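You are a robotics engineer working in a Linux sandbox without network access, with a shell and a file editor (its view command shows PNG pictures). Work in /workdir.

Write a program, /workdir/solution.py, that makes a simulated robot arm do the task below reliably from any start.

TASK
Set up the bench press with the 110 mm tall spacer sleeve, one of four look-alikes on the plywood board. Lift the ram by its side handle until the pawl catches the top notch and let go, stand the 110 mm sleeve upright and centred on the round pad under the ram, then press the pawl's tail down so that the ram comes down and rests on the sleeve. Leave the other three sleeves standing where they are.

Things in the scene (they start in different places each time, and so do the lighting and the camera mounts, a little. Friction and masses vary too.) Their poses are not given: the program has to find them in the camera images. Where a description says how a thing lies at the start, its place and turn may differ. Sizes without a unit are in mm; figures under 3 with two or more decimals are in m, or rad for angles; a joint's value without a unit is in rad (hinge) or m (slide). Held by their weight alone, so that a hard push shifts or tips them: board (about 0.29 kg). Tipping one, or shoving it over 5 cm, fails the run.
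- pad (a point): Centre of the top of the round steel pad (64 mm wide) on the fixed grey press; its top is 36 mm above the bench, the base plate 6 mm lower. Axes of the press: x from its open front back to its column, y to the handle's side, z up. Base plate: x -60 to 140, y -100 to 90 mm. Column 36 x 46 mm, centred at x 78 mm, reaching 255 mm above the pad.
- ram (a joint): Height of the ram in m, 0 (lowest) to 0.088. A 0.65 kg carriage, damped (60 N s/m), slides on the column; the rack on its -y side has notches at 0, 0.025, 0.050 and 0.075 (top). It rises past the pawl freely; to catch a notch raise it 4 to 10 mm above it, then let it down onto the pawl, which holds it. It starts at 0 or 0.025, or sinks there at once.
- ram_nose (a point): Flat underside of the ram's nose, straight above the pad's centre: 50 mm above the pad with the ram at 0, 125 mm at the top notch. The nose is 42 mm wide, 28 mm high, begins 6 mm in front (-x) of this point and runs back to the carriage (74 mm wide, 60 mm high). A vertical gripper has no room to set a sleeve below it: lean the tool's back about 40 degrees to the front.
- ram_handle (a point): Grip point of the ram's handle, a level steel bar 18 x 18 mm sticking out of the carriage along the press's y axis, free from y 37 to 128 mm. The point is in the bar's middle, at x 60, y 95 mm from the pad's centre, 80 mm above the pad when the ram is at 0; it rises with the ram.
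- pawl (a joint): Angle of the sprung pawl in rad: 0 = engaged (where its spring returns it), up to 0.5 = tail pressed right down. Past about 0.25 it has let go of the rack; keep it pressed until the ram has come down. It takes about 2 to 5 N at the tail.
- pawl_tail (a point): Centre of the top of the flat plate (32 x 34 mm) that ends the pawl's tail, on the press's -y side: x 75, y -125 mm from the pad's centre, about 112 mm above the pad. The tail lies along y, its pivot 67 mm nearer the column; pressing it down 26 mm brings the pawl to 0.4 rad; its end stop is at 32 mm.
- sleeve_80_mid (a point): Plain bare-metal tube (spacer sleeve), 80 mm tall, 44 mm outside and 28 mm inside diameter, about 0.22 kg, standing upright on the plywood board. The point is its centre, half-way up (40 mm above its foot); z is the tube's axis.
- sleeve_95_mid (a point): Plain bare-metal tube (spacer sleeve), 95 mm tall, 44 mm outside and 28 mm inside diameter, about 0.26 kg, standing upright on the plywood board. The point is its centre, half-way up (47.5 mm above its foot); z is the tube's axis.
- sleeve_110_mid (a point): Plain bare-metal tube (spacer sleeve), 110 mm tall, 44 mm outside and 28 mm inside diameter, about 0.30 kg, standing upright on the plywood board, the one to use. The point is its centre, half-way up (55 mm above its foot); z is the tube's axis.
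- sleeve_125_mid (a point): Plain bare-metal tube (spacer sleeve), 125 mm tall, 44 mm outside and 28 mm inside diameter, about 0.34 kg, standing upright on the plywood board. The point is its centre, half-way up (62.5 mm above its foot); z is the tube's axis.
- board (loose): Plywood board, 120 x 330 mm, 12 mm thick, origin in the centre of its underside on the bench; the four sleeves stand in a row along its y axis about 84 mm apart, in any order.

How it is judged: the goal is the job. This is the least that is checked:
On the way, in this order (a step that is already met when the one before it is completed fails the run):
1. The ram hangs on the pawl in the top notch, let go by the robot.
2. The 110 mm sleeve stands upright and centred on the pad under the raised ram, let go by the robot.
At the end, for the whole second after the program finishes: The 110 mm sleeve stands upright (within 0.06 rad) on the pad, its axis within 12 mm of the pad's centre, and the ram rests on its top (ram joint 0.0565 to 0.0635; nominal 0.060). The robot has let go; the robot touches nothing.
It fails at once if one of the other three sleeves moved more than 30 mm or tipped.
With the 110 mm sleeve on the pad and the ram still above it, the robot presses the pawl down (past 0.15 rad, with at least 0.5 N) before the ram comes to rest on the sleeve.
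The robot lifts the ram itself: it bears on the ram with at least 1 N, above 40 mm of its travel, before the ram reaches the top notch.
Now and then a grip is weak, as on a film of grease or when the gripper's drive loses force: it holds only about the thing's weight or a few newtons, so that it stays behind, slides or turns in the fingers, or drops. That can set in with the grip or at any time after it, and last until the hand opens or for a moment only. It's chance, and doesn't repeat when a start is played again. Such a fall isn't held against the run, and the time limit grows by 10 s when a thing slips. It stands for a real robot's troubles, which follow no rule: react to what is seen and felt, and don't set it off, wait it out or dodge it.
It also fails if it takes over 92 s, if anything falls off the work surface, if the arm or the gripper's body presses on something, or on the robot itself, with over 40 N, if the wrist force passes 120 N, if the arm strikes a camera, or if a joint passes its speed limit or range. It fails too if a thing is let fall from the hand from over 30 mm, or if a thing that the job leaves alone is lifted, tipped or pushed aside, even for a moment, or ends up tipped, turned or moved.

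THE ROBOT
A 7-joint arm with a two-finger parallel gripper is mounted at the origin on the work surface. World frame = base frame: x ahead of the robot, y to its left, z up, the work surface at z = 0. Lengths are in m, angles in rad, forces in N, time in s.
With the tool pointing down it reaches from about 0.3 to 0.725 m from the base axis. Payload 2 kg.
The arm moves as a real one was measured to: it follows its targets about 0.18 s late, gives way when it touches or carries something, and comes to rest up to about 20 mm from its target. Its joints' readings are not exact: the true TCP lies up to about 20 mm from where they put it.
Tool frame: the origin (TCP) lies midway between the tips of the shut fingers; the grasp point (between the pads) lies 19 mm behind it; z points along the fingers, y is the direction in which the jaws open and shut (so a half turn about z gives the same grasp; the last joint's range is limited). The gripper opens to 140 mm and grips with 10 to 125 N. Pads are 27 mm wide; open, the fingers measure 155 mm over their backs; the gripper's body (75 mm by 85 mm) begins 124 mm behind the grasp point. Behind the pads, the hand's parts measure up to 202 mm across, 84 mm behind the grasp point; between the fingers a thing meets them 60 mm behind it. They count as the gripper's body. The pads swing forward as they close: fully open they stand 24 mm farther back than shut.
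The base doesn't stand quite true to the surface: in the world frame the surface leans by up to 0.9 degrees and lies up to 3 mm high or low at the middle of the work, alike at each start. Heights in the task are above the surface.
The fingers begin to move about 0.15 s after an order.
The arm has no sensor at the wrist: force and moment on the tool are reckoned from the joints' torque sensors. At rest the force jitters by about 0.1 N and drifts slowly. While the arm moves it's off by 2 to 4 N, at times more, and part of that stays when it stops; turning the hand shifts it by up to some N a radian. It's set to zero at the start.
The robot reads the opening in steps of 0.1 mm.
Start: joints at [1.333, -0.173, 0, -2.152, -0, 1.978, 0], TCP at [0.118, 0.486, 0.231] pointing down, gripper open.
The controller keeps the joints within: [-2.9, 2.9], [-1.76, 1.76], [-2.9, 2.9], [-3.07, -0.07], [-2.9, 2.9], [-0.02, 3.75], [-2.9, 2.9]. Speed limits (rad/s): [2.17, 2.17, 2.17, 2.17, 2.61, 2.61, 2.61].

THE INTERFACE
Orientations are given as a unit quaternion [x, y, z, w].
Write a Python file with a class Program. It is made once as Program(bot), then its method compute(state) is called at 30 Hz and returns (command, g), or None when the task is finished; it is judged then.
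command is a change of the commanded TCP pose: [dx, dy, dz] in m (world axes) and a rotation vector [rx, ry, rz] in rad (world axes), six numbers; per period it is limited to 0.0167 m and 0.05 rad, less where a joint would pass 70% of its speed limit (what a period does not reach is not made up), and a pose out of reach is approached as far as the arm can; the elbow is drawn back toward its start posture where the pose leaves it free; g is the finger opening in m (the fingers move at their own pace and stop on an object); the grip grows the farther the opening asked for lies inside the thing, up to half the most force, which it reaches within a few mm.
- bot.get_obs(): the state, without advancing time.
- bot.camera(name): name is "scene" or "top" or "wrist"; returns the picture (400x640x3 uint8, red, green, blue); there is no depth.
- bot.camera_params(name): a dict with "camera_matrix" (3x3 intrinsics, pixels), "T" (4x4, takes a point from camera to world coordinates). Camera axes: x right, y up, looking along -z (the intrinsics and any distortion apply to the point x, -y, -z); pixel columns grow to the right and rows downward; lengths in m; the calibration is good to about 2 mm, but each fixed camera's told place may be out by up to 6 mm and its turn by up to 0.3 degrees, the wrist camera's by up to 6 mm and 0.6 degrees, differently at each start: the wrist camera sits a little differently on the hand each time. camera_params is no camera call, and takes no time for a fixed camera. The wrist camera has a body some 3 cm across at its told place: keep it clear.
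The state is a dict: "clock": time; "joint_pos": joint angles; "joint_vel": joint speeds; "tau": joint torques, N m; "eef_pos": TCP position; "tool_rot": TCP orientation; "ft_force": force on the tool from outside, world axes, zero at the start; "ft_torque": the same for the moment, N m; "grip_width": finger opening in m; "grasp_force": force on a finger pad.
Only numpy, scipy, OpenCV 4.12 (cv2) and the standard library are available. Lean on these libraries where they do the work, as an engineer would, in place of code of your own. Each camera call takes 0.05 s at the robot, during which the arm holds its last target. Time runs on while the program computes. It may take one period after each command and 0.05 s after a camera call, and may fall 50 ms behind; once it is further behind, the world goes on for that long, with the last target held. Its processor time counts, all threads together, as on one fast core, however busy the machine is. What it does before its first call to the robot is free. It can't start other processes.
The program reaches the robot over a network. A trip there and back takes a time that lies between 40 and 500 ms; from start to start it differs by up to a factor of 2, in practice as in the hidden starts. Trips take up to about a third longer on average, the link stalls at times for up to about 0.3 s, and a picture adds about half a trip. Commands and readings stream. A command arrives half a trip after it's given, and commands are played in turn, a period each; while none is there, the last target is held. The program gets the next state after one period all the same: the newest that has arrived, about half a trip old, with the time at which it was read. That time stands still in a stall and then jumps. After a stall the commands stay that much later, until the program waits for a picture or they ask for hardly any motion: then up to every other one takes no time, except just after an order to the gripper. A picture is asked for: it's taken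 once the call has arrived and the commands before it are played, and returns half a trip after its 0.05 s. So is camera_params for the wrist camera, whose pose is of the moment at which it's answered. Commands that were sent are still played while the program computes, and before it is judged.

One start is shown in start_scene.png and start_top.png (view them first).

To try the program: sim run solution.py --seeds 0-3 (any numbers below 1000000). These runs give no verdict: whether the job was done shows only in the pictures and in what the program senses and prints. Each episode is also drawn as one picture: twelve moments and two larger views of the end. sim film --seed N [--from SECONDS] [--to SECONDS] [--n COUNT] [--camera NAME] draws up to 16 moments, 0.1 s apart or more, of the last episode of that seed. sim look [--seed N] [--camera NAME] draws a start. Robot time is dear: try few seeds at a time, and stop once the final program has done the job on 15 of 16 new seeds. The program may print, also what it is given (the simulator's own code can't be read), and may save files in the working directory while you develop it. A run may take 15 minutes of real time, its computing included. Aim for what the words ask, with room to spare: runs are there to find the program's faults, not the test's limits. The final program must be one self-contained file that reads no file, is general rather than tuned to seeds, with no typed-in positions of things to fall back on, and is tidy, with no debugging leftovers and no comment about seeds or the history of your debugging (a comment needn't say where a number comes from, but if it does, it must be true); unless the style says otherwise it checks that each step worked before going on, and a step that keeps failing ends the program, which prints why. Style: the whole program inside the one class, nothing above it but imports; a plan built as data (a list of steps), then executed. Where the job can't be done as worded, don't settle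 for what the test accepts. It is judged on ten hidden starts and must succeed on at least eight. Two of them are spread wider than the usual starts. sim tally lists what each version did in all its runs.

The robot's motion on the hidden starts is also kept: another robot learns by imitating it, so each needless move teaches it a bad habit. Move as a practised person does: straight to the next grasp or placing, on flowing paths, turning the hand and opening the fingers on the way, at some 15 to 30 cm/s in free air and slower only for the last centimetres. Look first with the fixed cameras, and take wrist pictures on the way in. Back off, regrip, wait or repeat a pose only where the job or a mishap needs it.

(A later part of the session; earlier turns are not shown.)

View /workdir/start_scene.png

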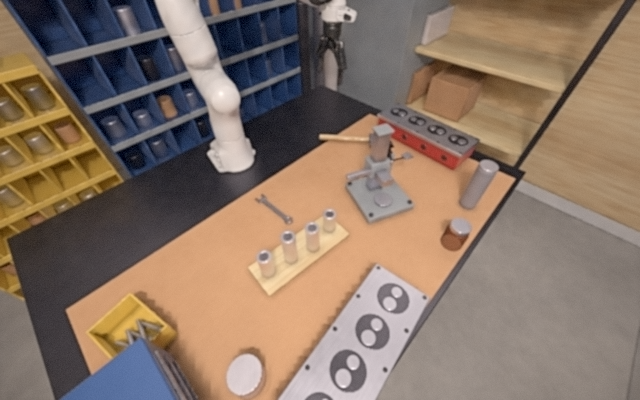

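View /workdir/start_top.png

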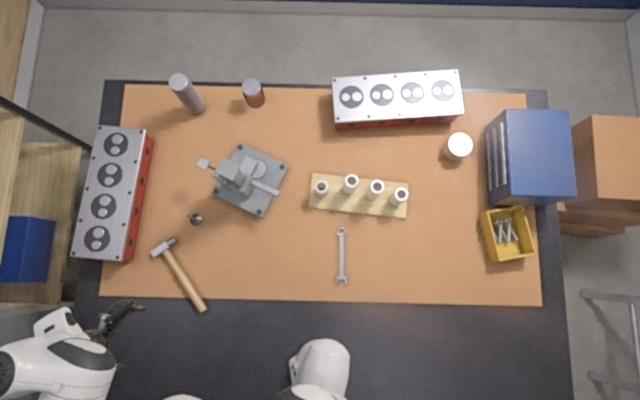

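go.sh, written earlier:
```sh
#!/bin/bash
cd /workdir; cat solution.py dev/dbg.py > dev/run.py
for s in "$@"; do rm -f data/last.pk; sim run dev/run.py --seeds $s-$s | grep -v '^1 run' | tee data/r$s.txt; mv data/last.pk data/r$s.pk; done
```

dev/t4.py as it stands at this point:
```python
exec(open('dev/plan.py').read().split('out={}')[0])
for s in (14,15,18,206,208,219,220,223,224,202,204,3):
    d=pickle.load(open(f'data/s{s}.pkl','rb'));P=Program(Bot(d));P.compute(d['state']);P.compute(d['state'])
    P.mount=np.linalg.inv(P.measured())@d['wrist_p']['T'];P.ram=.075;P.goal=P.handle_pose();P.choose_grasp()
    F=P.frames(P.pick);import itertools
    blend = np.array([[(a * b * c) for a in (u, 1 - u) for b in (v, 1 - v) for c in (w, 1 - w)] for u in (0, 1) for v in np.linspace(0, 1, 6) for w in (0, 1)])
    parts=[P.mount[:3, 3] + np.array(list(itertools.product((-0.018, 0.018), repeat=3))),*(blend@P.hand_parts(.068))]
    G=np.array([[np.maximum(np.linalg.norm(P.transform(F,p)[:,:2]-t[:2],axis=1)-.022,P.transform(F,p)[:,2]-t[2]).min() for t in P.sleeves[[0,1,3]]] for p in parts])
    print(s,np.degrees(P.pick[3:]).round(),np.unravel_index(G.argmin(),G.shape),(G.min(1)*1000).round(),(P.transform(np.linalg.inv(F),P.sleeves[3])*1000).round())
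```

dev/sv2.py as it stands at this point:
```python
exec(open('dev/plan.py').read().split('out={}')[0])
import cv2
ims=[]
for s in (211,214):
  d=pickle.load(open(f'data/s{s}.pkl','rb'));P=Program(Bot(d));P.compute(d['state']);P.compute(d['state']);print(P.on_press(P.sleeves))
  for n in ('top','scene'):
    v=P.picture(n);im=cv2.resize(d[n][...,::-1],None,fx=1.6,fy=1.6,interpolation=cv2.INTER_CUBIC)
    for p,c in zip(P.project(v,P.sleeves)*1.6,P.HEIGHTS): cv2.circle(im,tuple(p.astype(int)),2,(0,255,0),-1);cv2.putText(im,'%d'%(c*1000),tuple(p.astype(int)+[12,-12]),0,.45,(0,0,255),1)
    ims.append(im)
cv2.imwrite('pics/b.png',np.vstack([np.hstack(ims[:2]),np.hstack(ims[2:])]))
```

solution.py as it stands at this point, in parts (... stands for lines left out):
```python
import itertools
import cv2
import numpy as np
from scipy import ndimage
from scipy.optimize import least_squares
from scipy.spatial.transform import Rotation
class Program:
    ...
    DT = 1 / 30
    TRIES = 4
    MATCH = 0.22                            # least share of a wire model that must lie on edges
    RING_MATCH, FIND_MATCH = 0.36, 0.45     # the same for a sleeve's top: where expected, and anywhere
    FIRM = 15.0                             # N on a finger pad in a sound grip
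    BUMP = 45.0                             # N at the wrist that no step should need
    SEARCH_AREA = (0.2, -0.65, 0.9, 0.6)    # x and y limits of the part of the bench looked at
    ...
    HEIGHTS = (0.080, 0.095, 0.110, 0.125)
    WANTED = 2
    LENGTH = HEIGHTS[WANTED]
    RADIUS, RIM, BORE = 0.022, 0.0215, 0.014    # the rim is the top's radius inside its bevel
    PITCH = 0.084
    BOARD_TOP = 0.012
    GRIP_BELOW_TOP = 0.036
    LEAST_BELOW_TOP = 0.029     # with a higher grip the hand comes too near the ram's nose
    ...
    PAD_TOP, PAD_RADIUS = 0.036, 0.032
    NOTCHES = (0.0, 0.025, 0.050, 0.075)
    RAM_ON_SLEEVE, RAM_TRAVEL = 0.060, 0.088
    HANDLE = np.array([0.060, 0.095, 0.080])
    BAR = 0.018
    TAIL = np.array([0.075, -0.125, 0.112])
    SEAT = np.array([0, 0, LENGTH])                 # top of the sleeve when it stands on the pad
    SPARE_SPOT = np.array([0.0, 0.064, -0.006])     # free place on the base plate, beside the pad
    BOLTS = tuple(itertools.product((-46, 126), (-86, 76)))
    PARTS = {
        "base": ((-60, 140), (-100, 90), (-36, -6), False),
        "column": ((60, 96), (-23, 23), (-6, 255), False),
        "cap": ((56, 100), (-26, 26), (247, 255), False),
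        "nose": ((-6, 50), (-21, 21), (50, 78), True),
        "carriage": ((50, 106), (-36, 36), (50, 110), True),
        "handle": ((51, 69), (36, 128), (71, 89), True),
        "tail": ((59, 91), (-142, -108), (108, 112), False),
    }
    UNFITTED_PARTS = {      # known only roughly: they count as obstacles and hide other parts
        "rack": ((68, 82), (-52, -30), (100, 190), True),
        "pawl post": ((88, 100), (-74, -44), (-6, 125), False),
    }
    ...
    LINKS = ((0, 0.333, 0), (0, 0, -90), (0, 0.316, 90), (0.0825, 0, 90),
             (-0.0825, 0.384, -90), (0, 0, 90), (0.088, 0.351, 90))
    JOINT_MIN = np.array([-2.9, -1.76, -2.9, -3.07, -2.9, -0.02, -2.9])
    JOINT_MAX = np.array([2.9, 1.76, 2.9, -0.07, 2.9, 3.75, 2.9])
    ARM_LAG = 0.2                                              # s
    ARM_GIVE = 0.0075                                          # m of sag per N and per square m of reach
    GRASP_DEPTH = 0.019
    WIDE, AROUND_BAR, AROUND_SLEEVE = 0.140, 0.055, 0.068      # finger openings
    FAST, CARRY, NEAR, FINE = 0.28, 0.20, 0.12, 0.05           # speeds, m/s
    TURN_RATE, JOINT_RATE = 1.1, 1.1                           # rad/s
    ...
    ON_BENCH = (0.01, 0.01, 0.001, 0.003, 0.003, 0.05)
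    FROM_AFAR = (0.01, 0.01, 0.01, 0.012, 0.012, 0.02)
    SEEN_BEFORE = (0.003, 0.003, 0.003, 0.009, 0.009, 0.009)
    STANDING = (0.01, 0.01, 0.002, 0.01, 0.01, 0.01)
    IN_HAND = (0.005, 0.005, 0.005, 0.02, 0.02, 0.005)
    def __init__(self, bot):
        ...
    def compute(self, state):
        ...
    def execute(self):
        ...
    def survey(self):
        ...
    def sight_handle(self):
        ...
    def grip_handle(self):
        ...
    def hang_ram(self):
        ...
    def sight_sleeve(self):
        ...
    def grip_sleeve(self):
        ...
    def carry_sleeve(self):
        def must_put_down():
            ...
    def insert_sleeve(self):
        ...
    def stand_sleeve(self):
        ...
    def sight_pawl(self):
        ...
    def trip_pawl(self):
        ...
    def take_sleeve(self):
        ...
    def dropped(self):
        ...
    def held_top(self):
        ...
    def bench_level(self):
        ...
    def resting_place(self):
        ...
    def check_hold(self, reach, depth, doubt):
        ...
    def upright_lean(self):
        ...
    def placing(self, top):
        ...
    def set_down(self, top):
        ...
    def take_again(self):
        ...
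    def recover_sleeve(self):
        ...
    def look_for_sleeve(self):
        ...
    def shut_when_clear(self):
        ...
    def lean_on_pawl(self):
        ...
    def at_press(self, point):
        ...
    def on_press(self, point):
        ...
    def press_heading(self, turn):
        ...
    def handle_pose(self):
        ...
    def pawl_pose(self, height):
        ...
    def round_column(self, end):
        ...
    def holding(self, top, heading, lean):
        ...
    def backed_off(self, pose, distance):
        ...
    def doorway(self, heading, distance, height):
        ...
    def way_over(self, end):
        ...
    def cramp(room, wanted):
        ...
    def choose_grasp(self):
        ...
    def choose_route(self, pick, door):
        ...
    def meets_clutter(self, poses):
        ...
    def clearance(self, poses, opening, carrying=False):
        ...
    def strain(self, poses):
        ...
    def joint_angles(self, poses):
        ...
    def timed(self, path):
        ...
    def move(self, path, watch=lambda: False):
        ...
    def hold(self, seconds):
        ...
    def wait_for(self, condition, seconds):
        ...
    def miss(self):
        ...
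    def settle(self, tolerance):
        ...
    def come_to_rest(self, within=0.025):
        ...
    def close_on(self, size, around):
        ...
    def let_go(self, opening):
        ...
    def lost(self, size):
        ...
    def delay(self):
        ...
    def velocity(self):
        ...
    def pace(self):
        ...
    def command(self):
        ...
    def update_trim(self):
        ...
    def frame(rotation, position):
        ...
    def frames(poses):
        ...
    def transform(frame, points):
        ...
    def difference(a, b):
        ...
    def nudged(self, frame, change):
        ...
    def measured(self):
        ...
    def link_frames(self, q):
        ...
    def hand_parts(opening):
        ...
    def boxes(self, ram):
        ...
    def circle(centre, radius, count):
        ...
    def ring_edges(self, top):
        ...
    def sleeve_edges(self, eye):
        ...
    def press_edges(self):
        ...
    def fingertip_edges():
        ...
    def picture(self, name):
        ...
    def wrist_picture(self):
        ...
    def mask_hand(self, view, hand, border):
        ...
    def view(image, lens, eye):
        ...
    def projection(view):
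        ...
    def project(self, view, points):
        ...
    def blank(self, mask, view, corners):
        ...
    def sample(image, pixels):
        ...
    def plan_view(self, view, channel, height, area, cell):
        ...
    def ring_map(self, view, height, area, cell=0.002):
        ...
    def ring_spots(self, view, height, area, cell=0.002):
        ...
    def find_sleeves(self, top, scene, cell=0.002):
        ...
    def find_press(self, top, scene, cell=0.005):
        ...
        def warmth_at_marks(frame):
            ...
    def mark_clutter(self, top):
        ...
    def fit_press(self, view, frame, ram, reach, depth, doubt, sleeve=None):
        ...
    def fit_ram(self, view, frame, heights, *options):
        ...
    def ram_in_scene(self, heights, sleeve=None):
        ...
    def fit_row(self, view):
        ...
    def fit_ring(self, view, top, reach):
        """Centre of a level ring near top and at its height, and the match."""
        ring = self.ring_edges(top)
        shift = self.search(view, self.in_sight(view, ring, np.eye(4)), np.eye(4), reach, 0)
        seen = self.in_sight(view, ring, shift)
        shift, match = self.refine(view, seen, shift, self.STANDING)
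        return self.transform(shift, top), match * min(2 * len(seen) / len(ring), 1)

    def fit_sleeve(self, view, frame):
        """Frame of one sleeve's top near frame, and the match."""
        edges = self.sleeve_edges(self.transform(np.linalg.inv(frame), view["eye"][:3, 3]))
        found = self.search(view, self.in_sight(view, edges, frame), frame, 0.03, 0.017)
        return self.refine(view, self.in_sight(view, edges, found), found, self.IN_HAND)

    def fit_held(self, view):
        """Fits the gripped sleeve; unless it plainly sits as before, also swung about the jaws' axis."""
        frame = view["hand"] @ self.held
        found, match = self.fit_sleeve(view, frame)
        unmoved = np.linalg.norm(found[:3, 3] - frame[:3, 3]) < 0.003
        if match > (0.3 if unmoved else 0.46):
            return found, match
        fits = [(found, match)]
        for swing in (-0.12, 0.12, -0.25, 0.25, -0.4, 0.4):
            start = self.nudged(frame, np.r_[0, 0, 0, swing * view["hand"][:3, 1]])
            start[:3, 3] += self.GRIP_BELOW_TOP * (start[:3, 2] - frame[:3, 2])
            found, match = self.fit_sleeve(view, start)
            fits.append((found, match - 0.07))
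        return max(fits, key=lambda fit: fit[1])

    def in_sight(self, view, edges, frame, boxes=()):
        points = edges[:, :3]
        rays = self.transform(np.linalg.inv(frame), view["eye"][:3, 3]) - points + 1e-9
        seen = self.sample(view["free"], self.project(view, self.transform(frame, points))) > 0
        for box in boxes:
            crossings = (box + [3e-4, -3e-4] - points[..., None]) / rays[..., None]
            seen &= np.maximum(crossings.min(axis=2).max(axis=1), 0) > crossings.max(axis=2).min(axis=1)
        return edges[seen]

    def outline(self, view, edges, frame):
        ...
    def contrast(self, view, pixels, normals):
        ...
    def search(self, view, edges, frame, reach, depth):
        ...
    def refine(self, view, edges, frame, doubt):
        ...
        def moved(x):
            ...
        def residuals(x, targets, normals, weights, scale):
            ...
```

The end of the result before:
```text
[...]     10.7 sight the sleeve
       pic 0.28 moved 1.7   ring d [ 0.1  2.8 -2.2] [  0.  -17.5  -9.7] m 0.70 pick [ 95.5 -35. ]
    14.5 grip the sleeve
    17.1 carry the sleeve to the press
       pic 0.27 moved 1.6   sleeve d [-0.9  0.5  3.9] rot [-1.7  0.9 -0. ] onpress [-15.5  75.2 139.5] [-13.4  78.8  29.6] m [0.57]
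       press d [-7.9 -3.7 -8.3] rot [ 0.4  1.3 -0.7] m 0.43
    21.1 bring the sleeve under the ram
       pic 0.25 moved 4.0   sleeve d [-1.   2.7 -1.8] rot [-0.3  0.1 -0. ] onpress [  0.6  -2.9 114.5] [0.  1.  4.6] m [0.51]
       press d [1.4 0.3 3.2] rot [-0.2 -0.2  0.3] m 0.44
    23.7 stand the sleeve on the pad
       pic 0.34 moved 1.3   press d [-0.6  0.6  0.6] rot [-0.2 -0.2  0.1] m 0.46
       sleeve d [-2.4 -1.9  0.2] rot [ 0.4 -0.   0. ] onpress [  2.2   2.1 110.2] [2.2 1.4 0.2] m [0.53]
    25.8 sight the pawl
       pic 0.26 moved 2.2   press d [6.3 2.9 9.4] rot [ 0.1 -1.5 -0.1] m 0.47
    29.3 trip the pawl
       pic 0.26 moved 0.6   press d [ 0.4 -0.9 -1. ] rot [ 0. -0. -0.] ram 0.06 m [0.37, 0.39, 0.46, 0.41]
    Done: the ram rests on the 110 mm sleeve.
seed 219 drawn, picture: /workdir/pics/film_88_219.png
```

```bash
cd /workdir && sed -i 's/frame\[:3, 3\]) < 0.003$/frame[:3, 3]) < 0.005/' solution.py && grep -n "unmoved =" solution.py && awk 'length>120' solution.py; sim tally | tail -3; sim run solution.py --seeds 300-307
```

```text
1048:        unmoved = np.linalg.norm(found[:3, 3] - frame[:3, 3]) < 0.005
version 20, dev/run.py: 1 runs, on seeds 101; peak wrist force 16 N, highest fall 0 mm, largest shift of a thing to be left alone 0 mm
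version 21, dev/run.py: 3 runs, on seeds 211,214,219; peak wrist force 17 N, highest fall 0 mm, largest shift of a thing to be left alone 0 mm
The program as it stands hasn't run.
seed 300: ran (32.31 s, 1.47 s of it while the program computed)
  peaks (forces smoothed over 0.04 s; joint_speed as a share of its limit): {'wrist_N': 15.6, 'joint_speed': 0.41}
  printed:
    Done: the ram rests on the 110 mm sleeve.
seed 301: ran (36.05 s, 2.4 s of it while the program computed)
  peaks (forces smoothed over 0.04 s; joint_speed as a share of its limit): {'wrist_N': 16.73, 'joint_speed': 0.48}
  printed:
    Done: the ram rests on the 110 mm sleeve.
seed 302: ran (31.11 s, 1.52 s of it while the program computed)
  peaks (forces smoothed over 0.04 s; joint_speed as a share of its limit): {'wrist_N': 14.99, 'joint_speed': 0.46}
  printed:
    Done: the ram rests on the 110 mm sleeve.
seed 303: ran (33.01 s, 1.66 s of it while the program computed)
  peaks (forces smoothed over 0.04 s; joint_speed as a share of its limit): {'wrist_N': 15.6, 'joint_speed': 0.47}
  printed:
    Done: the ram rests on the 110 mm sleeve.
seed 304: ran (34.88 s, 1.62 s of it while the program computed)
  peaks (forces smoothed over 0.04 s; joint_speed as a share of its limit): {'wrist_N': 15.11, 'joint_speed': 0.46}
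  printed:
    Done: the ram rests on the 110 mm sleeve.
seed 305: ran (32.84 s, 1.62 s of it while the program computed)
  peaks (forces smoothed over 0.04 s; joint_speed as a share of its limit): {'wrist_N': 15.54, 'joint_speed': 0.47}
  printed:
    Done: the ram rests on the 110 mm sleeve.
seed 306: ran (33.83 s, 1.42 s of it while the program computed)
  peaks (forces smoothed over 0.04 s; joint_speed as a share of its limit): {'wrist_N': 14.48, 'joint_speed': 0.48}
  printed:
    Done: the ram rests on the 110 mm sleeve.
seed 307: ran (47.03 s, 2.12 s of it while the program computed)
  peaks (forces smoothed over 0.04 s; joint_speed as a share of its limit): {'wrist_N': 15.29, 'joint_speed': 0.51}
  printed:
    Could not bring the sleeve under the ram: it has slid or turned in the fingers.
    Done: the ram rests on the 110 mm sleeve.
seed 300 drawn, picture: /workdir/pics/film_96_300.png
seed 301 drawn, picture: /workdir/pics/film_96_301.png
seed 302 drawn, picture: /workdir/pics/film_96_302.png
seed 303 drawn, picture: /workdir/pics/film_96_303.png
seed 304 drawn, picture: /workdir/pics/film_96_304.png
seed 305 drawn, picture: /workdir/pics/film_96_305.png
seed 306 drawn, picture: /workdir/pics/film_96_306.png
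seed 307 drawn, picture: /workdir/pics/film_96_307.png
8 run
```

```bash
cd /workdir && sim film --seed 307 --from 18.5 --to 30 --n 16 --camera wrist; sim tally | tail -2; ls -t pics | head -1
```

View /workdir/pics/part_5_307.png

```text
picture: /workdir/pics/part_5_307.png
version 21, dev/run.py: 3 runs, on seeds 211,214,219; peak wrist force 17 N, highest fall 0 mm, largest shift of a thing to be left alone 0 mm
version 22, solution.py as it stands: 8 runs, on seeds 300-307; peak wrist force 17 N, highest fall 2 mm, largest shift of a thing to be left alone 0 mm
part_5_307.png
```

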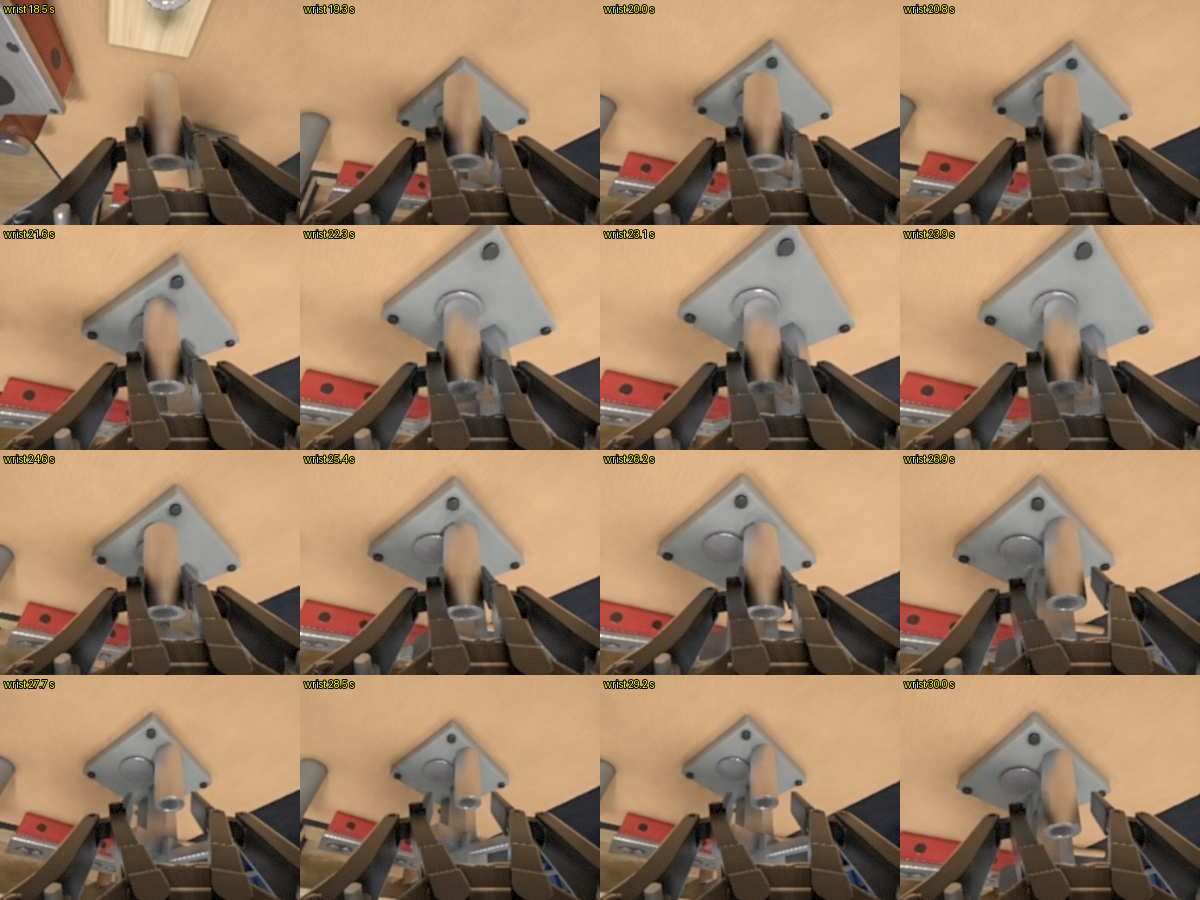

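```bash
cd /workdir && dev/go.sh 307 | sed -n 12,26p; cat dev/mont.py | head -20
```

```text
       pic 0.17 moved 0.1   press d [-0.9 -0.6  0.9] rot [-0. -0. -0.] ram 0.075 m [0.35, 0.36, 0.39, 0.45]
    10.6 sight the sleeve
       pic 0.29 moved 2.8   ring d [-0.3  3.6 -2.1] [  2.5 -13.6 -10. ] m 0.61 pick [ 91.7 -40. ]
    14.5 grip the sleeve
    17.2 carry the sleeve to the press
       pic 0.20 moved 1.7   sleeve d [ 0.8 -1.2  5.2] rot [-1.5  0.7 -0. ] onpress [-46.2  59.4 138.2] [-46.4  63.4  28.3] m [0.66]
       press d [ -9.1  -4.5 -10.5] rot [-0.1  0.9  0.3] m 0.41
    20.2 bring the sleeve under the ram
       pic 0.21 moved 2.4   sleeve d [-1.5  1.1 -0.8] rot [ 0.1 -0.3  0. ] onpress [  2.4   0.5 116.4] [1.9 1.4 6.4] m [0.48]
       press d [1.2 0.7 3. ] rot [-0.9  0.2  0.1] m 0.37
    23.6 stand the sleeve on the pad
       pic 0.21 moved 1.0   press d [-0.1 -0.1  1.4] rot [-0.4 -0.4 -0.1] m 0.41
       sleeve d [-1.8 -0.3  1.1] rot [ 0.4 -0.4  0. ] onpress [  1.6   0.8 111.1] [ 1.1 -0.1  1.1] m [0.47]
    25.6 sight the pawl
       pic 0.22 moved 3.5   press d [8.6 3.1 8.7] rot [ 1.3 -1.4  0.2] m 0.46
import pickle,cv2,numpy as np,sys
def mont(ims,n):
    while len(ims)%n: ims.append(ims[0]*0)
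    return np.vstack([np.hstack(ims[i:i+n]) for i in range(0,len(ims),n)])
if __name__=='__main__':
    D=[pickle.load(open(f'data/s{s}.pkl','rb')) for s in range(24)]
    cv2.imwrite('pics/m_top.png',mont([d['top'][60:320,120:480,::-1] for d in D],5))
    cv2.imwrite('pics/m_scene.png',mont([d['scene'][90:330,180:500,::-1] for d in D],6))
    cv2.imwrite('pics/m_wrist.png',mont([d['wrist'][:,:,::-1] for d in D[:4]],2))

def load(s):
    d=dict(log=[],pics=[],fits=[]);f=open(f'data/r{s}.pk','rb')
    while 1:
        try: x=pickle.load(f)
        except Exception: return d
        for k in d: d[k]+=x[k]
```

```bash
cd /workdir && cat > dev/h.py <<'E'
exec(open('dev/plan.py').read().split('out={}')[0])
sys.path.insert(0,'dev');from mont import load
rng=np.random.default_rng(0);P=Program(None)
for s in (4,5,6,7,8,9,10,12,14,15,16,17,18,19,101,211,214,219,307):
  d=load(s)
  for p in d['pics']:
    if not p['step'].startswith(('bring','carry')) or 'sleeve' not in p: continue
    P.state=p['state'];hand=P.measured();o=[]
    for k in range(12):
        v=P.view(np.clip(p['img']+rng.normal(0,2,p['img'].shape),0,255).astype(np.float32),p['lens'],p['eye']);P.mask_hand(v,hand,5);v['hand']=hand
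        sd=.0012 if p['step'][0]=='b' else .003
        f0=P.nudged(p['sleeve'],np.r_[rng.normal(0,sd,3),rng.normal(0,.01,3)])
        P.held=np.linalg.inv(hand)@f0;f,m=P.fit_held(v);e=P.difference(f,p['sleeve']);o.append((np.linalg.norm(e[:3])*1000,np.degrees(np.linalg.norm(e[3:5])),m))
    o=np.array(o);print(s,p['step'][:5],np.sort(o[:,0]).round()[-5:],o[:,1].max().round(1),o[:,2].min().round(2))
E
python3 dev/h.py
```

```text
4 carry [1. 1. 1. 1. 1.] 0.4 0.51
4 bring [2. 2. 2. 2. 2.] 0.8 0.51
5 carry [1. 1. 1. 1. 1.] 0.4 0.66
5 bring [2. 2. 2. 3. 5.] 0.7 0.49
6 carry [1. 1. 1. 1. 2.] 0.6 0.58
6 bring [ 2.  2.  2.  6. 21.] 16.8 0.4
7 carry [1. 1. 1. 1. 3.] 1.0 0.54
7 bring [ 1.  1.  1. 17. 17.] 0.5 0.44
8 carry [1. 1. 1. 1. 2.] 0.7 0.5
8 bring [1. 1. 1. 1. 1.] 0.6 0.55
9 carry [1. 1. 1. 1. 1.] 0.5 0.59
9 bring [1. 1. 1. 1. 1.] 0.7 0.52
10 carry [0. 0. 1. 1. 1.] 0.3 0.65
10 carry [1. 1. 1. 1. 1.] 0.3 0.62
10 bring [1. 1. 1. 1. 1.] 0.2 0.46
12 carry [0. 1. 1. 1. 1.] 0.3 0.54
12 bring [0. 1. 1. 1. 5.] 3.2 0.45
14 carry [0. 0. 0. 0. 1.] 0.2 0.59
14 bring [1. 1. 1. 1. 1.] 0.4 0.46
15 carry [0. 0. 0. 0. 0.] 0.2 0.63
15 bring [0. 0. 0. 0. 4.] 1.2 0.44
16 carry [1. 1. 1. 1. 1.] 0.4 0.49
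16 bring [1. 2. 3. 3. 3.] 1.2 0.44
16 carry [0. 1. 1. 1. 1.] 0.4 0.49
16 bring [0. 0. 1. 1. 9.] 1.7 0.44
17 carry [0. 0. 0. 0. 0.] 0.3 0.64
17 bring [1. 1. 1. 1. 1.] 0.4 0.53
18 carry [1. 1. 1. 1. 1.] 0.3 0.59
18 bring [17. 17. 17. 18. 19.] 23.0 0.36
19 carry [0. 0. 1. 1. 1.] 0.4 0.51
19 bring [ 1.  1.  3. 15. 16.] 2.0 0.37
101 carry [0. 0. 0. 1. 1.] 0.3 0.53
101 bring [1. 1. 1. 1. 1.] 0.4 0.41
211 carry [0. 0. 1. 1. 1.] 0.3 0.61
211 bring [0. 0. 0. 0. 1.] 0.2 0.56
214 carry [0. 0. 1. 1. 2.] 0.5 0.54
214 bring [0. 0. 1. 1. 1.] 0.3 0.51
219 carry [0. 1. 1. 1. 1.] 0.3 0.54
219 bring [ 1.  1.  1.  1. 13.] 2.4 0.43
307 carry [0. 1. 1. 1. 1.] 0.4 0.61
307 bring [ 1.  1. 15. 15. 20.] 1.7 0.35
```

```bash
cd /workdir && cat > dev/h2.py <<'E'
exec(open('dev/plan.py').read().split('out={}')[0])
sys.path.insert(0,'dev');from mont import load
rng=np.random.default_rng(0);P=Program(None);R=[]
for s in (4,5,6,7,8,9,10,12,14,15,16,17,18,19,101,211,214,219,307):
  d=load(s)
  p=[p for p in d['pics'] if p['step'].startswith('bring') and 'sleeve' in p][-1]
  P.state=p['state'];hand=P.measured()
  v=P.view(p['img'].astype(np.float32),p['lens'],p['eye']);P.mask_hand(v,hand,5);v['hand']=hand
  row=[]
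  for slide,swing in ((0,0),(0,0),(0,0),(.006,0),(.012,0),(.02,0),(0,.12),(0,-.12),(0,.25),(0,-.25),(0,.4),(0,-.4)):
    f=P.nudged(p['sleeve'],np.r_[rng.normal(0,.001,3),rng.normal(0,.007,3)])
    st=P.nudged(f,np.r_[0,0,slide,swing*hand[:3,1]]);st[:3,3]+=.04*(st[:3,2]-f[:3,2])
    e=P.sleeve_edges(P.transform(np.linalg.inv(st),v['eye'][:3,3]));g,m=P.refine(v,P.in_sight(v,e,st),st,P.IN_HAND)
    row.append((m,np.linalg.norm(P.difference(g,p['sleeve'])[:3])*1000))
  print(s,' '.join('%.2f/%-2.0f'%r for r in row))
E
python3 dev/h2.py
```

```text
4 0.51/1  0.51/1  0.51/1  0.45/4  0.27/13 0.16/21 0.44/15 0.34/5  0.20/13 0.31/10 0.24/14 0.40/14
5 0.54/1  0.55/1  0.54/1  0.41/6  0.32/12 0.35/19 0.41/12 0.42/4  0.31/20 0.32/16 0.24/14 0.41/11
6 0.50/1  0.51/1  0.51/1  0.42/15 0.30/14 0.27/15 0.44/9  0.38/3  0.19/12 0.28/10 0.23/14 0.38/18
7 0.54/1  0.54/1  0.53/1  0.41/6  0.28/14 0.25/18 0.41/12 0.38/3  0.23/11 0.37/8  0.24/16 0.39/26
8 0.55/1  0.56/1  0.56/1  0.36/10 0.28/14 0.23/19 0.47/12 0.40/1  0.27/19 0.33/10 0.20/19 0.34/17
9 0.51/1  0.55/1  0.53/1  0.45/3  0.34/10 0.29/14 0.42/11 0.40/13 0.25/18 0.27/10 0.21/13 0.28/15
10 0.47/1  0.48/1  0.47/1  0.32/7  0.30/14 0.25/17 0.30/7  0.37/12 0.24/15 0.32/7  0.26/18 0.38/17
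12 0.58/1  0.58/0  0.58/0  0.37/12 0.31/12 0.28/11 0.46/12 0.47/8  0.29/18 0.36/8  0.25/17 0.37/14
14 0.46/0  0.46/0  0.46/0  0.41/4  0.21/14 0.21/14 0.40/11 0.39/11 0.18/12 0.28/6  0.21/17 0.33/15
15 0.50/0  0.51/0  0.52/0  0.36/5  0.23/12 0.23/18 0.38/14 0.36/7  0.22/10 0.27/8  0.21/17 0.29/19
16 0.48/0  0.49/0  0.48/0  0.35/6  0.26/11 0.23/18 0.40/10 0.31/5  0.20/7  0.36/7  0.23/19 0.36/16
17 0.54/0  0.54/1  0.54/0  0.37/13 0.35/14 0.36/16 0.44/12 0.31/7  0.25/10 0.34/7  0.24/18 0.36/15
18 0.49/0  0.49/0  0.49/0  0.28/12 0.24/13 0.24/23 0.37/10 0.38/6  0.27/10 0.38/11 0.26/21 0.35/18
19 0.43/0  0.42/0  0.42/1  0.31/6  0.22/14 0.21/15 0.33/10 0.36/10 0.20/10 0.31/6  0.24/16 0.33/16
101 0.44/0  0.43/0  0.44/1  0.30/10 0.27/14 0.24/22 0.34/9  0.36/7  0.21/8  0.32/5  0.25/16 0.33/13
211 0.57/0  0.56/0  0.50/0  0.40/5  0.25/13 0.28/17 0.43/11 0.36/5  0.22/15 0.33/10 0.25/17 0.44/13
214 0.52/0  0.52/1  0.53/0  0.42/4  0.31/16 0.31/12 0.46/8  0.44/11 0.21/11 0.32/7  0.23/18 0.30/15
219 0.51/0  0.50/1  0.50/1  0.36/4  0.27/16 0.24/20 0.38/12 0.38/10 0.22/10 0.35/12 0.25/16 0.46/19
307 0.49/0  0.48/0  0.47/0  0.33/6  0.28/14 0.30/14 0.39/10 0.35/3  0.20/12 0.30/10 0.21/12 0.40/15
```

```bash
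cd /workdir && python3 - <<'E'
s=open('solution.py').read()
a=s.index("    def fit_sleeve(self, view, frame):");b=s.index("    def in_sight")
s=s[:a]+'''    def fit_sleeve(self, view, frame):
        """Frame of one sleeve's top, and the match: right at frame, unless it fits clearly better nearby."""
        edges = self.sleeve_edges(self.transform(np.linalg.inv(frame), view["eye"][:3, 3]))
        found = self.search(view, self.in_sight(view, edges, frame), frame, 0.03, 0.017)
        here, nearby = (self.refine(view, self.in_sight(view, edges, start), start, self.IN_HAND)
                        for start in (frame, found))
        return nearby if nearby[1] > here[1] + 0.04 else here

    def fit_held(self, view):
        """Fits the gripped sleeve; if it fits poorly as it sat before, also swung about the jaws' axis."""
        frame = view["hand"] @ self.held
        as_before = self.fit_sleeve(view, frame)
        if as_before[1] > 0.41:
            return as_before
        fits = []
        for swing in (-0.12, 0.12, -0.25, 0.25, -0.4, 0.4):
            start = self.nudged(frame, np.r_[0, 0, 0, swing * view["hand"][:3, 1]])
            start[:3, 3] += self.GRIP_BELOW_TOP * (start[:3, 2] - frame[:3, 2])
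            fits.append(self.fit_sleeve(view, start))
        swung = max(fits, key=lambda fit: fit[1])
        return swung if swung[1] > as_before[1] + 0.1 else as_before

'''+s[b:]
open('solution.py','w').write(s)
h=open('dev/h.py').read().replace("startswith(('bring','carry'))","startswith(('bring','carry','stand'))").replace("sd=.0012 if p['step'][0]=='b' else .003","sd={'b':.0012,'c':.004,'s':.0025}[p['step'][0]]").replace("f,m=P.fit_held(v)","f,m=P.fit_sleeve(v,f0) if p['step'][0]=='s' else P.fit_held(v)")
h+='''
p=[p for p in load(16)['pics'] if p['step'].startswith('bring') and 'sleeve' in p][0];P.state=p['state'];hand=P.measured()
v=P.view(p['img'].astype(np.float32),p['lens'],p['eye']);P.mask_hand(v,hand,5);v['hand']=hand;P.held=np.linalg.inv(hand)@p['sleeve0'];f,m=P.fit_held(v);print('real swing',P.difference(f,p['sleeve0']),m,P.fit_sleeve(v,p['sleeve0'])[1])
'''
open('dev/h.py','w').write(h)
E
python3 dev/h.py
```

```text
4 carry [1. 1. 1. 2. 4.] 1.2 0.43
4 bring [2. 2. 2. 2. 3.] 1.3 0.49
4 stand [1. 1. 1. 1. 2.] 0.8 0.54
5 carry [1. 1. 1. 1. 1.] 0.3 0.67
5 bring [1. 2. 2. 3. 4.] 1.3 0.54
5 stand [2. 2. 2. 2. 2.] 0.7 0.61
6 carry [1. 1. 1. 1. 1.] 0.6 0.56
6 bring [2. 2. 2. 2. 5.] 0.7 0.46
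6 stand [1. 1. 1. 1. 1.] 0.9 0.5
7 carry [1. 1. 1. 2. 3.] 1.0 0.52
7 bring [1. 1. 1. 1. 1.] 0.5 0.51
7 stand [1. 1. 1. 1. 3.] 2.1 0.52
8 carry [1. 1. 1. 2. 4.] 1.8 0.46
8 bring [1. 1. 1. 1. 2.] 0.6 0.55
8 stand [1. 1. 2. 2. 2.] 1.5 0.51
9 carry [1. 1. 1. 1. 1.] 0.6 0.6
9 bring [1. 1. 1. 1. 2.] 0.9 0.52
9 stand [0. 1. 1. 1. 1.] 0.4 0.56
10 carry [1. 1. 1. 1. 1.] 0.3 0.63
10 carry [1. 1. 1. 1. 1.] 0.3 0.59
10 bring [1. 1. 1. 1. 1.] 0.3 0.47
10 stand [0. 0. 1. 1. 1.] 0.3 0.47
12 carry [1. 1. 1. 1. 8.] 2.4 0.49
12 bring [0. 0. 0. 1. 1.] 0.2 0.57
12 stand [1. 1. 1. 1. 2.] 1.5 0.53
14 carry [0. 0. 0. 0. 0.] 0.2 0.58
14 bring [ 1.  1.  1.  2. 39.] 26.1 0.45
14 stand [1. 1. 1. 1. 3.] 1.3 0.44
15 carry [0. 0. 0. 1. 1.] 0.3 0.62
15 bring [0. 0. 0. 0. 0.] 0.1 0.49
15 stand [0. 0. 0. 0. 1.] 0.2 0.49
16 carry [0. 1. 1. 1. 4.] 0.8 0.49
16 bring [1. 1. 1. 1. 2.] 1.6 0.49
16 carry [0. 1. 1. 1. 1.] 0.6 0.47
16 bring [0. 0. 0. 1. 1.] 0.3 0.47
16 stand [0. 0. 0. 0. 1.] 0.4 0.51
17 carry [0. 0. 0. 0. 1.] 0.3 0.63
17 bring [0. 0. 1. 1. 1.] 0.2 0.54
17 stand [0. 1. 1. 1. 1.] 0.3 0.57
18 carry [1. 1. 1. 1. 1.] 0.3 0.58
18 bring [0. 0. 0. 1. 4.] 1.0 0.44
18 stand [0. 0. 1. 1. 1.] 0.3 0.47
19 carry [1. 1. 1. 1. 1.] 0.4 0.5
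19 bring [0. 1. 1. 1. 2.] 0.7 0.42
19 stand [1. 1. 1. 2. 2.] 0.7 0.45
101 carry [0. 0. 1. 1. 2.] 0.9 0.49
101 bring [1. 1. 1. 1. 2.] 0.6 0.41
101 stand [0. 0. 0. 1. 1.] 0.4 0.44
211 carry [0. 0. 0. 1. 1.] 0.3 0.6
211 bring [0. 0. 0. 1. 1.] 0.3 0.56
211 stand [0. 0. 0. 0. 4.] 1.0 0.48
214 carry [0. 0. 1. 1. 1.] 0.4 0.53
214 bring [1. 1. 1. 1. 1.] 0.5 0.51
214 stand [0. 1. 1. 1. 2.] 0.5 0.48
219 carry [0. 1. 1. 1. 2.] 0.7 0.54
219 bring [1. 1. 1. 1. 4.] 1.0 0.45
219 stand [0. 0. 0. 1. 2.] 1.2 0.46
307 carry [1. 1. 1. 1. 2.] 0.6 0.61
307 bring [0. 1. 1. 1. 4.] 0.9 0.42
307 stand [0. 1. 1. 1. 1.] 0.3 0.46
real swing [ 0.001  0.005 -0.016 -0.425 -0.089 -0.001] 0.5016395320978225 0.32837848577568013
```

```bash
cd /workdir && python3 - <<'E'
s=open('solution.py').read()
def rep(a,b):
    global s
    assert s.count(a)==1,a
    s=s.replace(a,b)
rep('''        as_before = self.fit_sleeve(view, frame)
        if as_before[1] > 0.41:
            return as_before
        fits = []
''','''        best = found, match = self.fit_sleeve(view, frame)
        if match > 0.41:
            return best
        grasp = self.transform(view["hand"], np.array([0, 0, -self.GRASP_DEPTH]))
''')
rep('''            fits.append(self.fit_sleeve(view, start))
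        swung = max(fits, key=lambda fit: fit[1])
        return swung if swung[1] > as_before[1] + 0.1 else as_before
''','''            swung, swung_match = self.fit_sleeve(view, start)
            between_pads = np.linalg.norm(self.transform(np.linalg.inv(swung), grasp)[:2]) < 0.014
            if between_pads and swung_match > max(match + 0.1, best[1]):
                best = swung, swung_match
        return best
''')
rep("best = found, match = self.fit_sleeve","best = _, match = self.fit_sleeve")
open('solution.py','w').write(s)
E
python3 dev/h.py | awk '/^14 |real/'; sim run solution.py --seeds 400-407
```

```text
14 carry [0. 0. 0. 0. 0.] 0.2 0.58
14 bring [ 1.  1.  1.  2. 39.] 26.1 0.45
14 stand [1. 1. 1. 1. 3.] 1.3 0.44
real swing [ 0.001  0.005 -0.016 -0.425 -0.089 -0.001] 0.5016395320978225 0.32837848577568013
seed 400: ran (34.94 s, 1.52 s of it while the program computed)
  peaks (forces smoothed over 0.04 s; joint_speed as a share of its limit): {'wrist_N': 16.41, 'joint_speed': 0.58}
  printed:
    Done: the ram rests on the 110 mm sleeve.
seed 401: ran (32.59 s, 1.57 s of it while the program computed)
  peaks (forces smoothed over 0.04 s; joint_speed as a share of its limit): {'wrist_N': 14.87, 'joint_speed': 0.48}
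  printed:
    Done: the ram rests on the 110 mm sleeve.
seed 402: ran (33.12 s, 1.53 s of it while the program computed)
  peaks (forces smoothed over 0.04 s; joint_speed as a share of its limit): {'wrist_N': 15.8, 'joint_speed': 0.47}
  printed:
    Done: the ram rests on the 110 mm sleeve.
seed 403: ran (34.58 s, 1.6 s of it while the program computed)
  peaks (forces smoothed over 0.04 s; joint_speed as a share of its limit): {'wrist_N': 15.76, 'joint_speed': 0.46}
  printed:
    Done: the ram rests on the 110 mm sleeve.
seed 404: ran (35.33 s, 1.52 s of it while the program computed)
  peaks (forces smoothed over 0.04 s; joint_speed as a share of its limit): {'wrist_N': 14.47, 'joint_speed': 0.46}
  printed:
    Done: the ram rests on the 110 mm sleeve.
seed 405: ran (35.83 s, 1.72 s of it while the program computed)
  peaks (forces smoothed over 0.04 s; joint_speed as a share of its limit): {'wrist_N': 14.85, 'joint_speed': 0.5}
  printed:
    Done: the ram rests on the 110 mm sleeve.
seed 406: ran (34.98 s, 1.59 s of it while the program computed)
  peaks (forces smoothed over 0.04 s; joint_speed as a share of its limit): {'wrist_N': 15.41, 'joint_speed': 0.5}
  printed:
    Done: the ram rests on the 110 mm sleeve.
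seed 407: ran (34.97 s, 1.57 s of it while the program computed)
  peaks (forces smoothed over 0.04 s; joint_speed as a share of its limit): {'wrist_N': 15.77, 'joint_speed': 0.48}
  printed:
    Done: the ram rests on the 110 mm sleeve.
seed 400 drawn, picture: /workdir/pics/film_105_400.png
seed 401 drawn, picture: /workdir/pics/film_105_401.png
seed 402 drawn, picture: /workdir/pics/film_105_402.png
seed 403 drawn, picture: /workdir/pics/film_105_403.png
seed 404 drawn, picture: /workdir/pics/film_105_404.png
seed 405 drawn, picture: /workdir/pics/film_105_405.png
seed 406 drawn, picture: /workdir/pics/film_105_406.png
seed 407 drawn, picture: /workdir/pics/film_105_407.png
8 run
```

```bash
cd /workdir && sim run solution.py --seeds 408-415 | grep -v peaks; sim tally | tail -2; python3 - <<'E'
import cv2,glob,numpy as np
fs=[sorted(glob.glob(f'pics/film_*_{s}.png'))[-1] for s in range(400,416)]
t=[]
for f in fs:
    im=cv2.imread(f);a=im[675:1000,150:600];b=cv2.resize(im[490:640,1010:1160],(325,325),interpolation=cv2.INTER_CUBIC)
    x=np.hstack([a,b]);cv2.putText(x,f[-7:-4],(5,315),0,.8,(0,255,255),2);t.append(cv2.resize(x,None,fx=.66,fy=.66,interpolation=cv2.INTER_AREA))
cv2.imwrite('pics/b.png',np.vstack([np.hstack(t[i:i+4]) for i in range(0,16,4)]))
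E
```

View /workdir/pics/b.png

```text
seed 408: ran (30.88 s, 1.79 s of it while the program computed)
  printed:
    Done: the ram rests on the 110 mm sleeve.
seed 409: ran (37.25 s, 1.6 s of it while the program computed)
  printed:
    Done: the ram rests on the 110 mm sleeve.
seed 410: ran (35.08 s, 1.52 s of it while the program computed)
  printed:
    Done: the ram rests on the 110 mm sleeve.
seed 411: ran (38.82 s, 2.13 s of it while the program computed)
  printed:
    Done: the ram rests on the 110 mm sleeve.
seed 412: ran (32.62 s, 1.62 s of it while the program computed)
  printed:
    Done: the ram rests on the 110 mm sleeve.
seed 413: ran (31.73 s, 1.45 s of it while the program computed)
  printed:
    Done: the ram rests on the 110 mm sleeve.
seed 414: ran (30.97 s, 1.54 s of it while the program computed)
  printed:
    Done: the ram rests on the 110 mm sleeve.
seed 415: ran (33.03 s, 1.57 s of it while the program computed)
  printed:
    Done: the ram rests on the 110 mm sleeve.
seed 408 drawn, picture: /workdir/pics/film_113_408.png
seed 409 drawn, picture: /workdir/pics/film_113_409.png
seed 410 drawn, picture: /workdir/pics/film_113_410.png
seed 411 drawn, picture: /workdir/pics/film_113_411.png
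seed 412 drawn, picture: /workdir/pics/film_113_412.png
seed 413 drawn, picture: /workdir/pics/film_113_413.png
seed 414 drawn, picture: /workdir/pics/film_113_414.png
seed 415 drawn, picture: /workdir/pics/film_113_415.png
8 run
version 23, dev/run.py: 1 runs, on seeds 307; peak wrist force 15 N, highest fall 0 mm, largest shift of a thing to be left alone 0 mm
version 24, solution.py as it stands: 16 runs, on seeds 400-415; peak wrist force 17 N, highest fall 0 mm, largest shift of a thing to be left alone 0 mm
```

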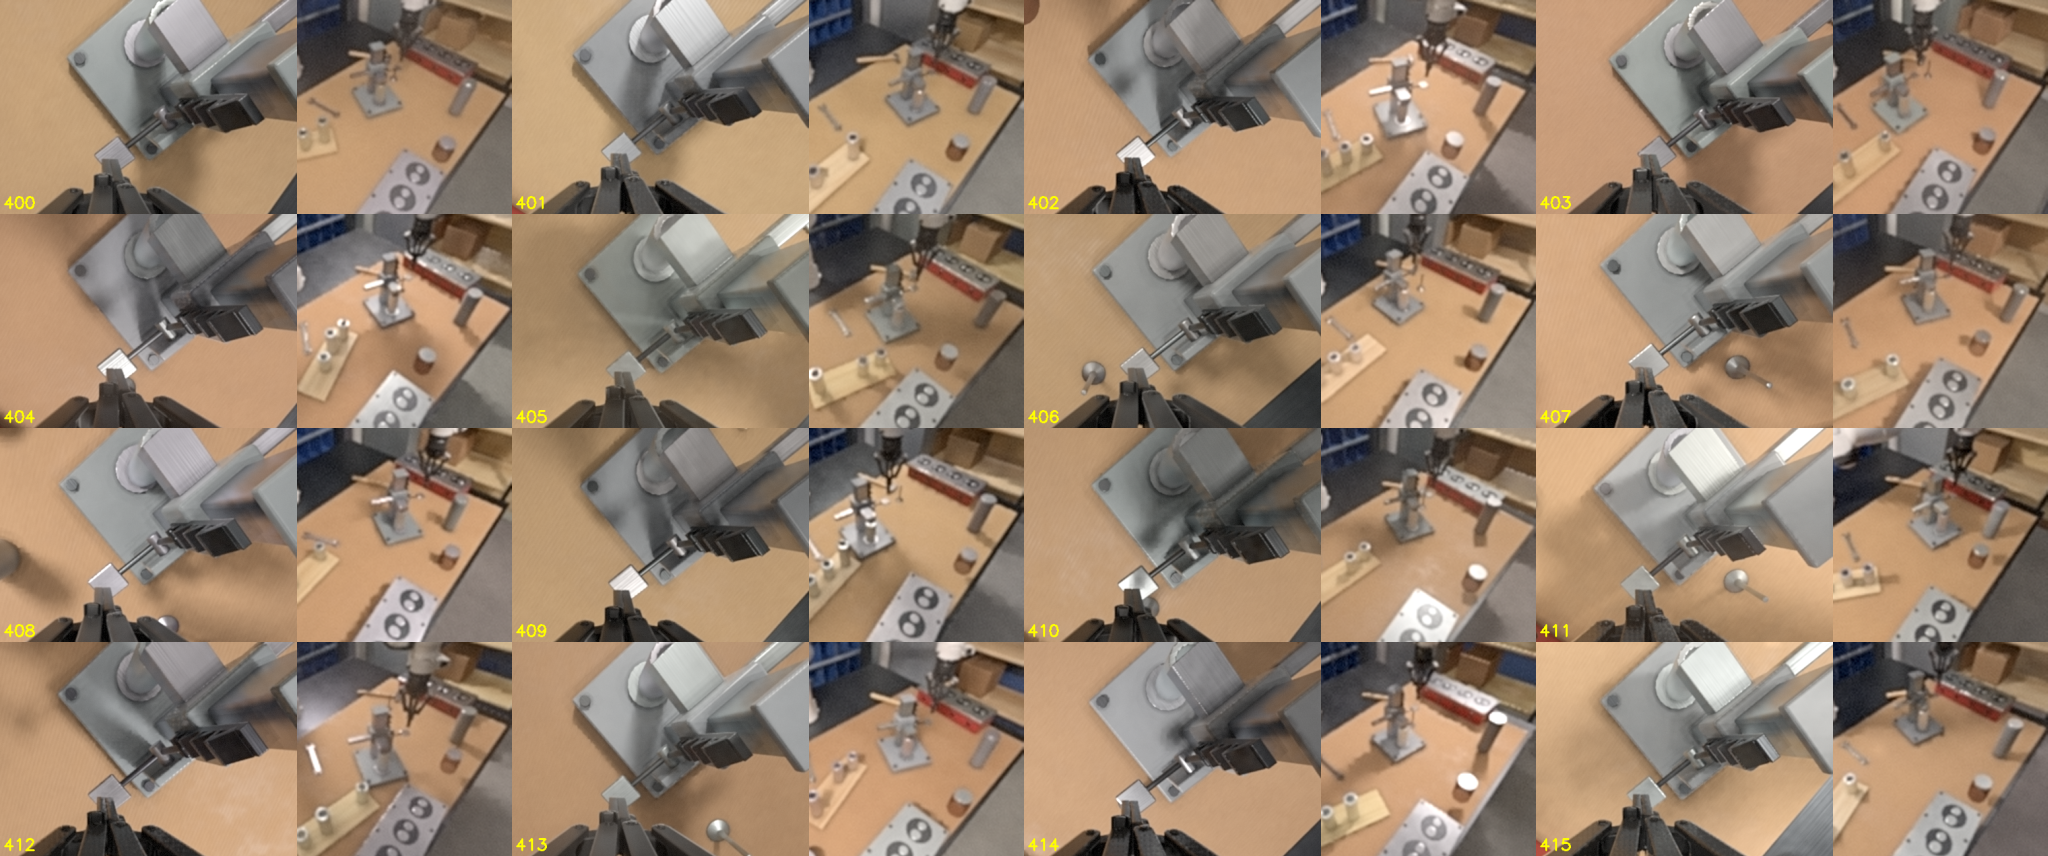

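```bash
cd /workdir && head -11 solution.py; grep -niE "seed|debug|open\(|pickle|todo" solution.py; grep -nE "^[^ ]" solution.py; grep -n "print(" solution.py; wc -l solution.py; sim tally | tail -1
```

```text
import itertools

import cv2
import numpy as np
from scipy import ndimage
from scipy.optimize import least_squares
from scipy.spatial.transform import Rotation


class Program:
    """Sets up the bench press: raise the ram, stand the 110 mm sleeve under it, trip the pawl.
1:import itertools
3:import cv2
4:import numpy as np
5:from scipy import ndimage
6:from scipy.optimize import least_squares
7:from scipy.spatial.transform import Rotation
10:class Program:
138:                print(f"Could not {name}: {fault}.")
146:                print(f"Giving up at '{name}': {reason}.")
148:        print("Done: the ram rests on the 110 mm sleeve.")
1127 solution.py
version 24, solution.py as it stands: 16 runs, on seeds 400-415; peak wrist force 17 N, highest fall 0 mm, largest shift of a thing to be left alone 0 mm
```

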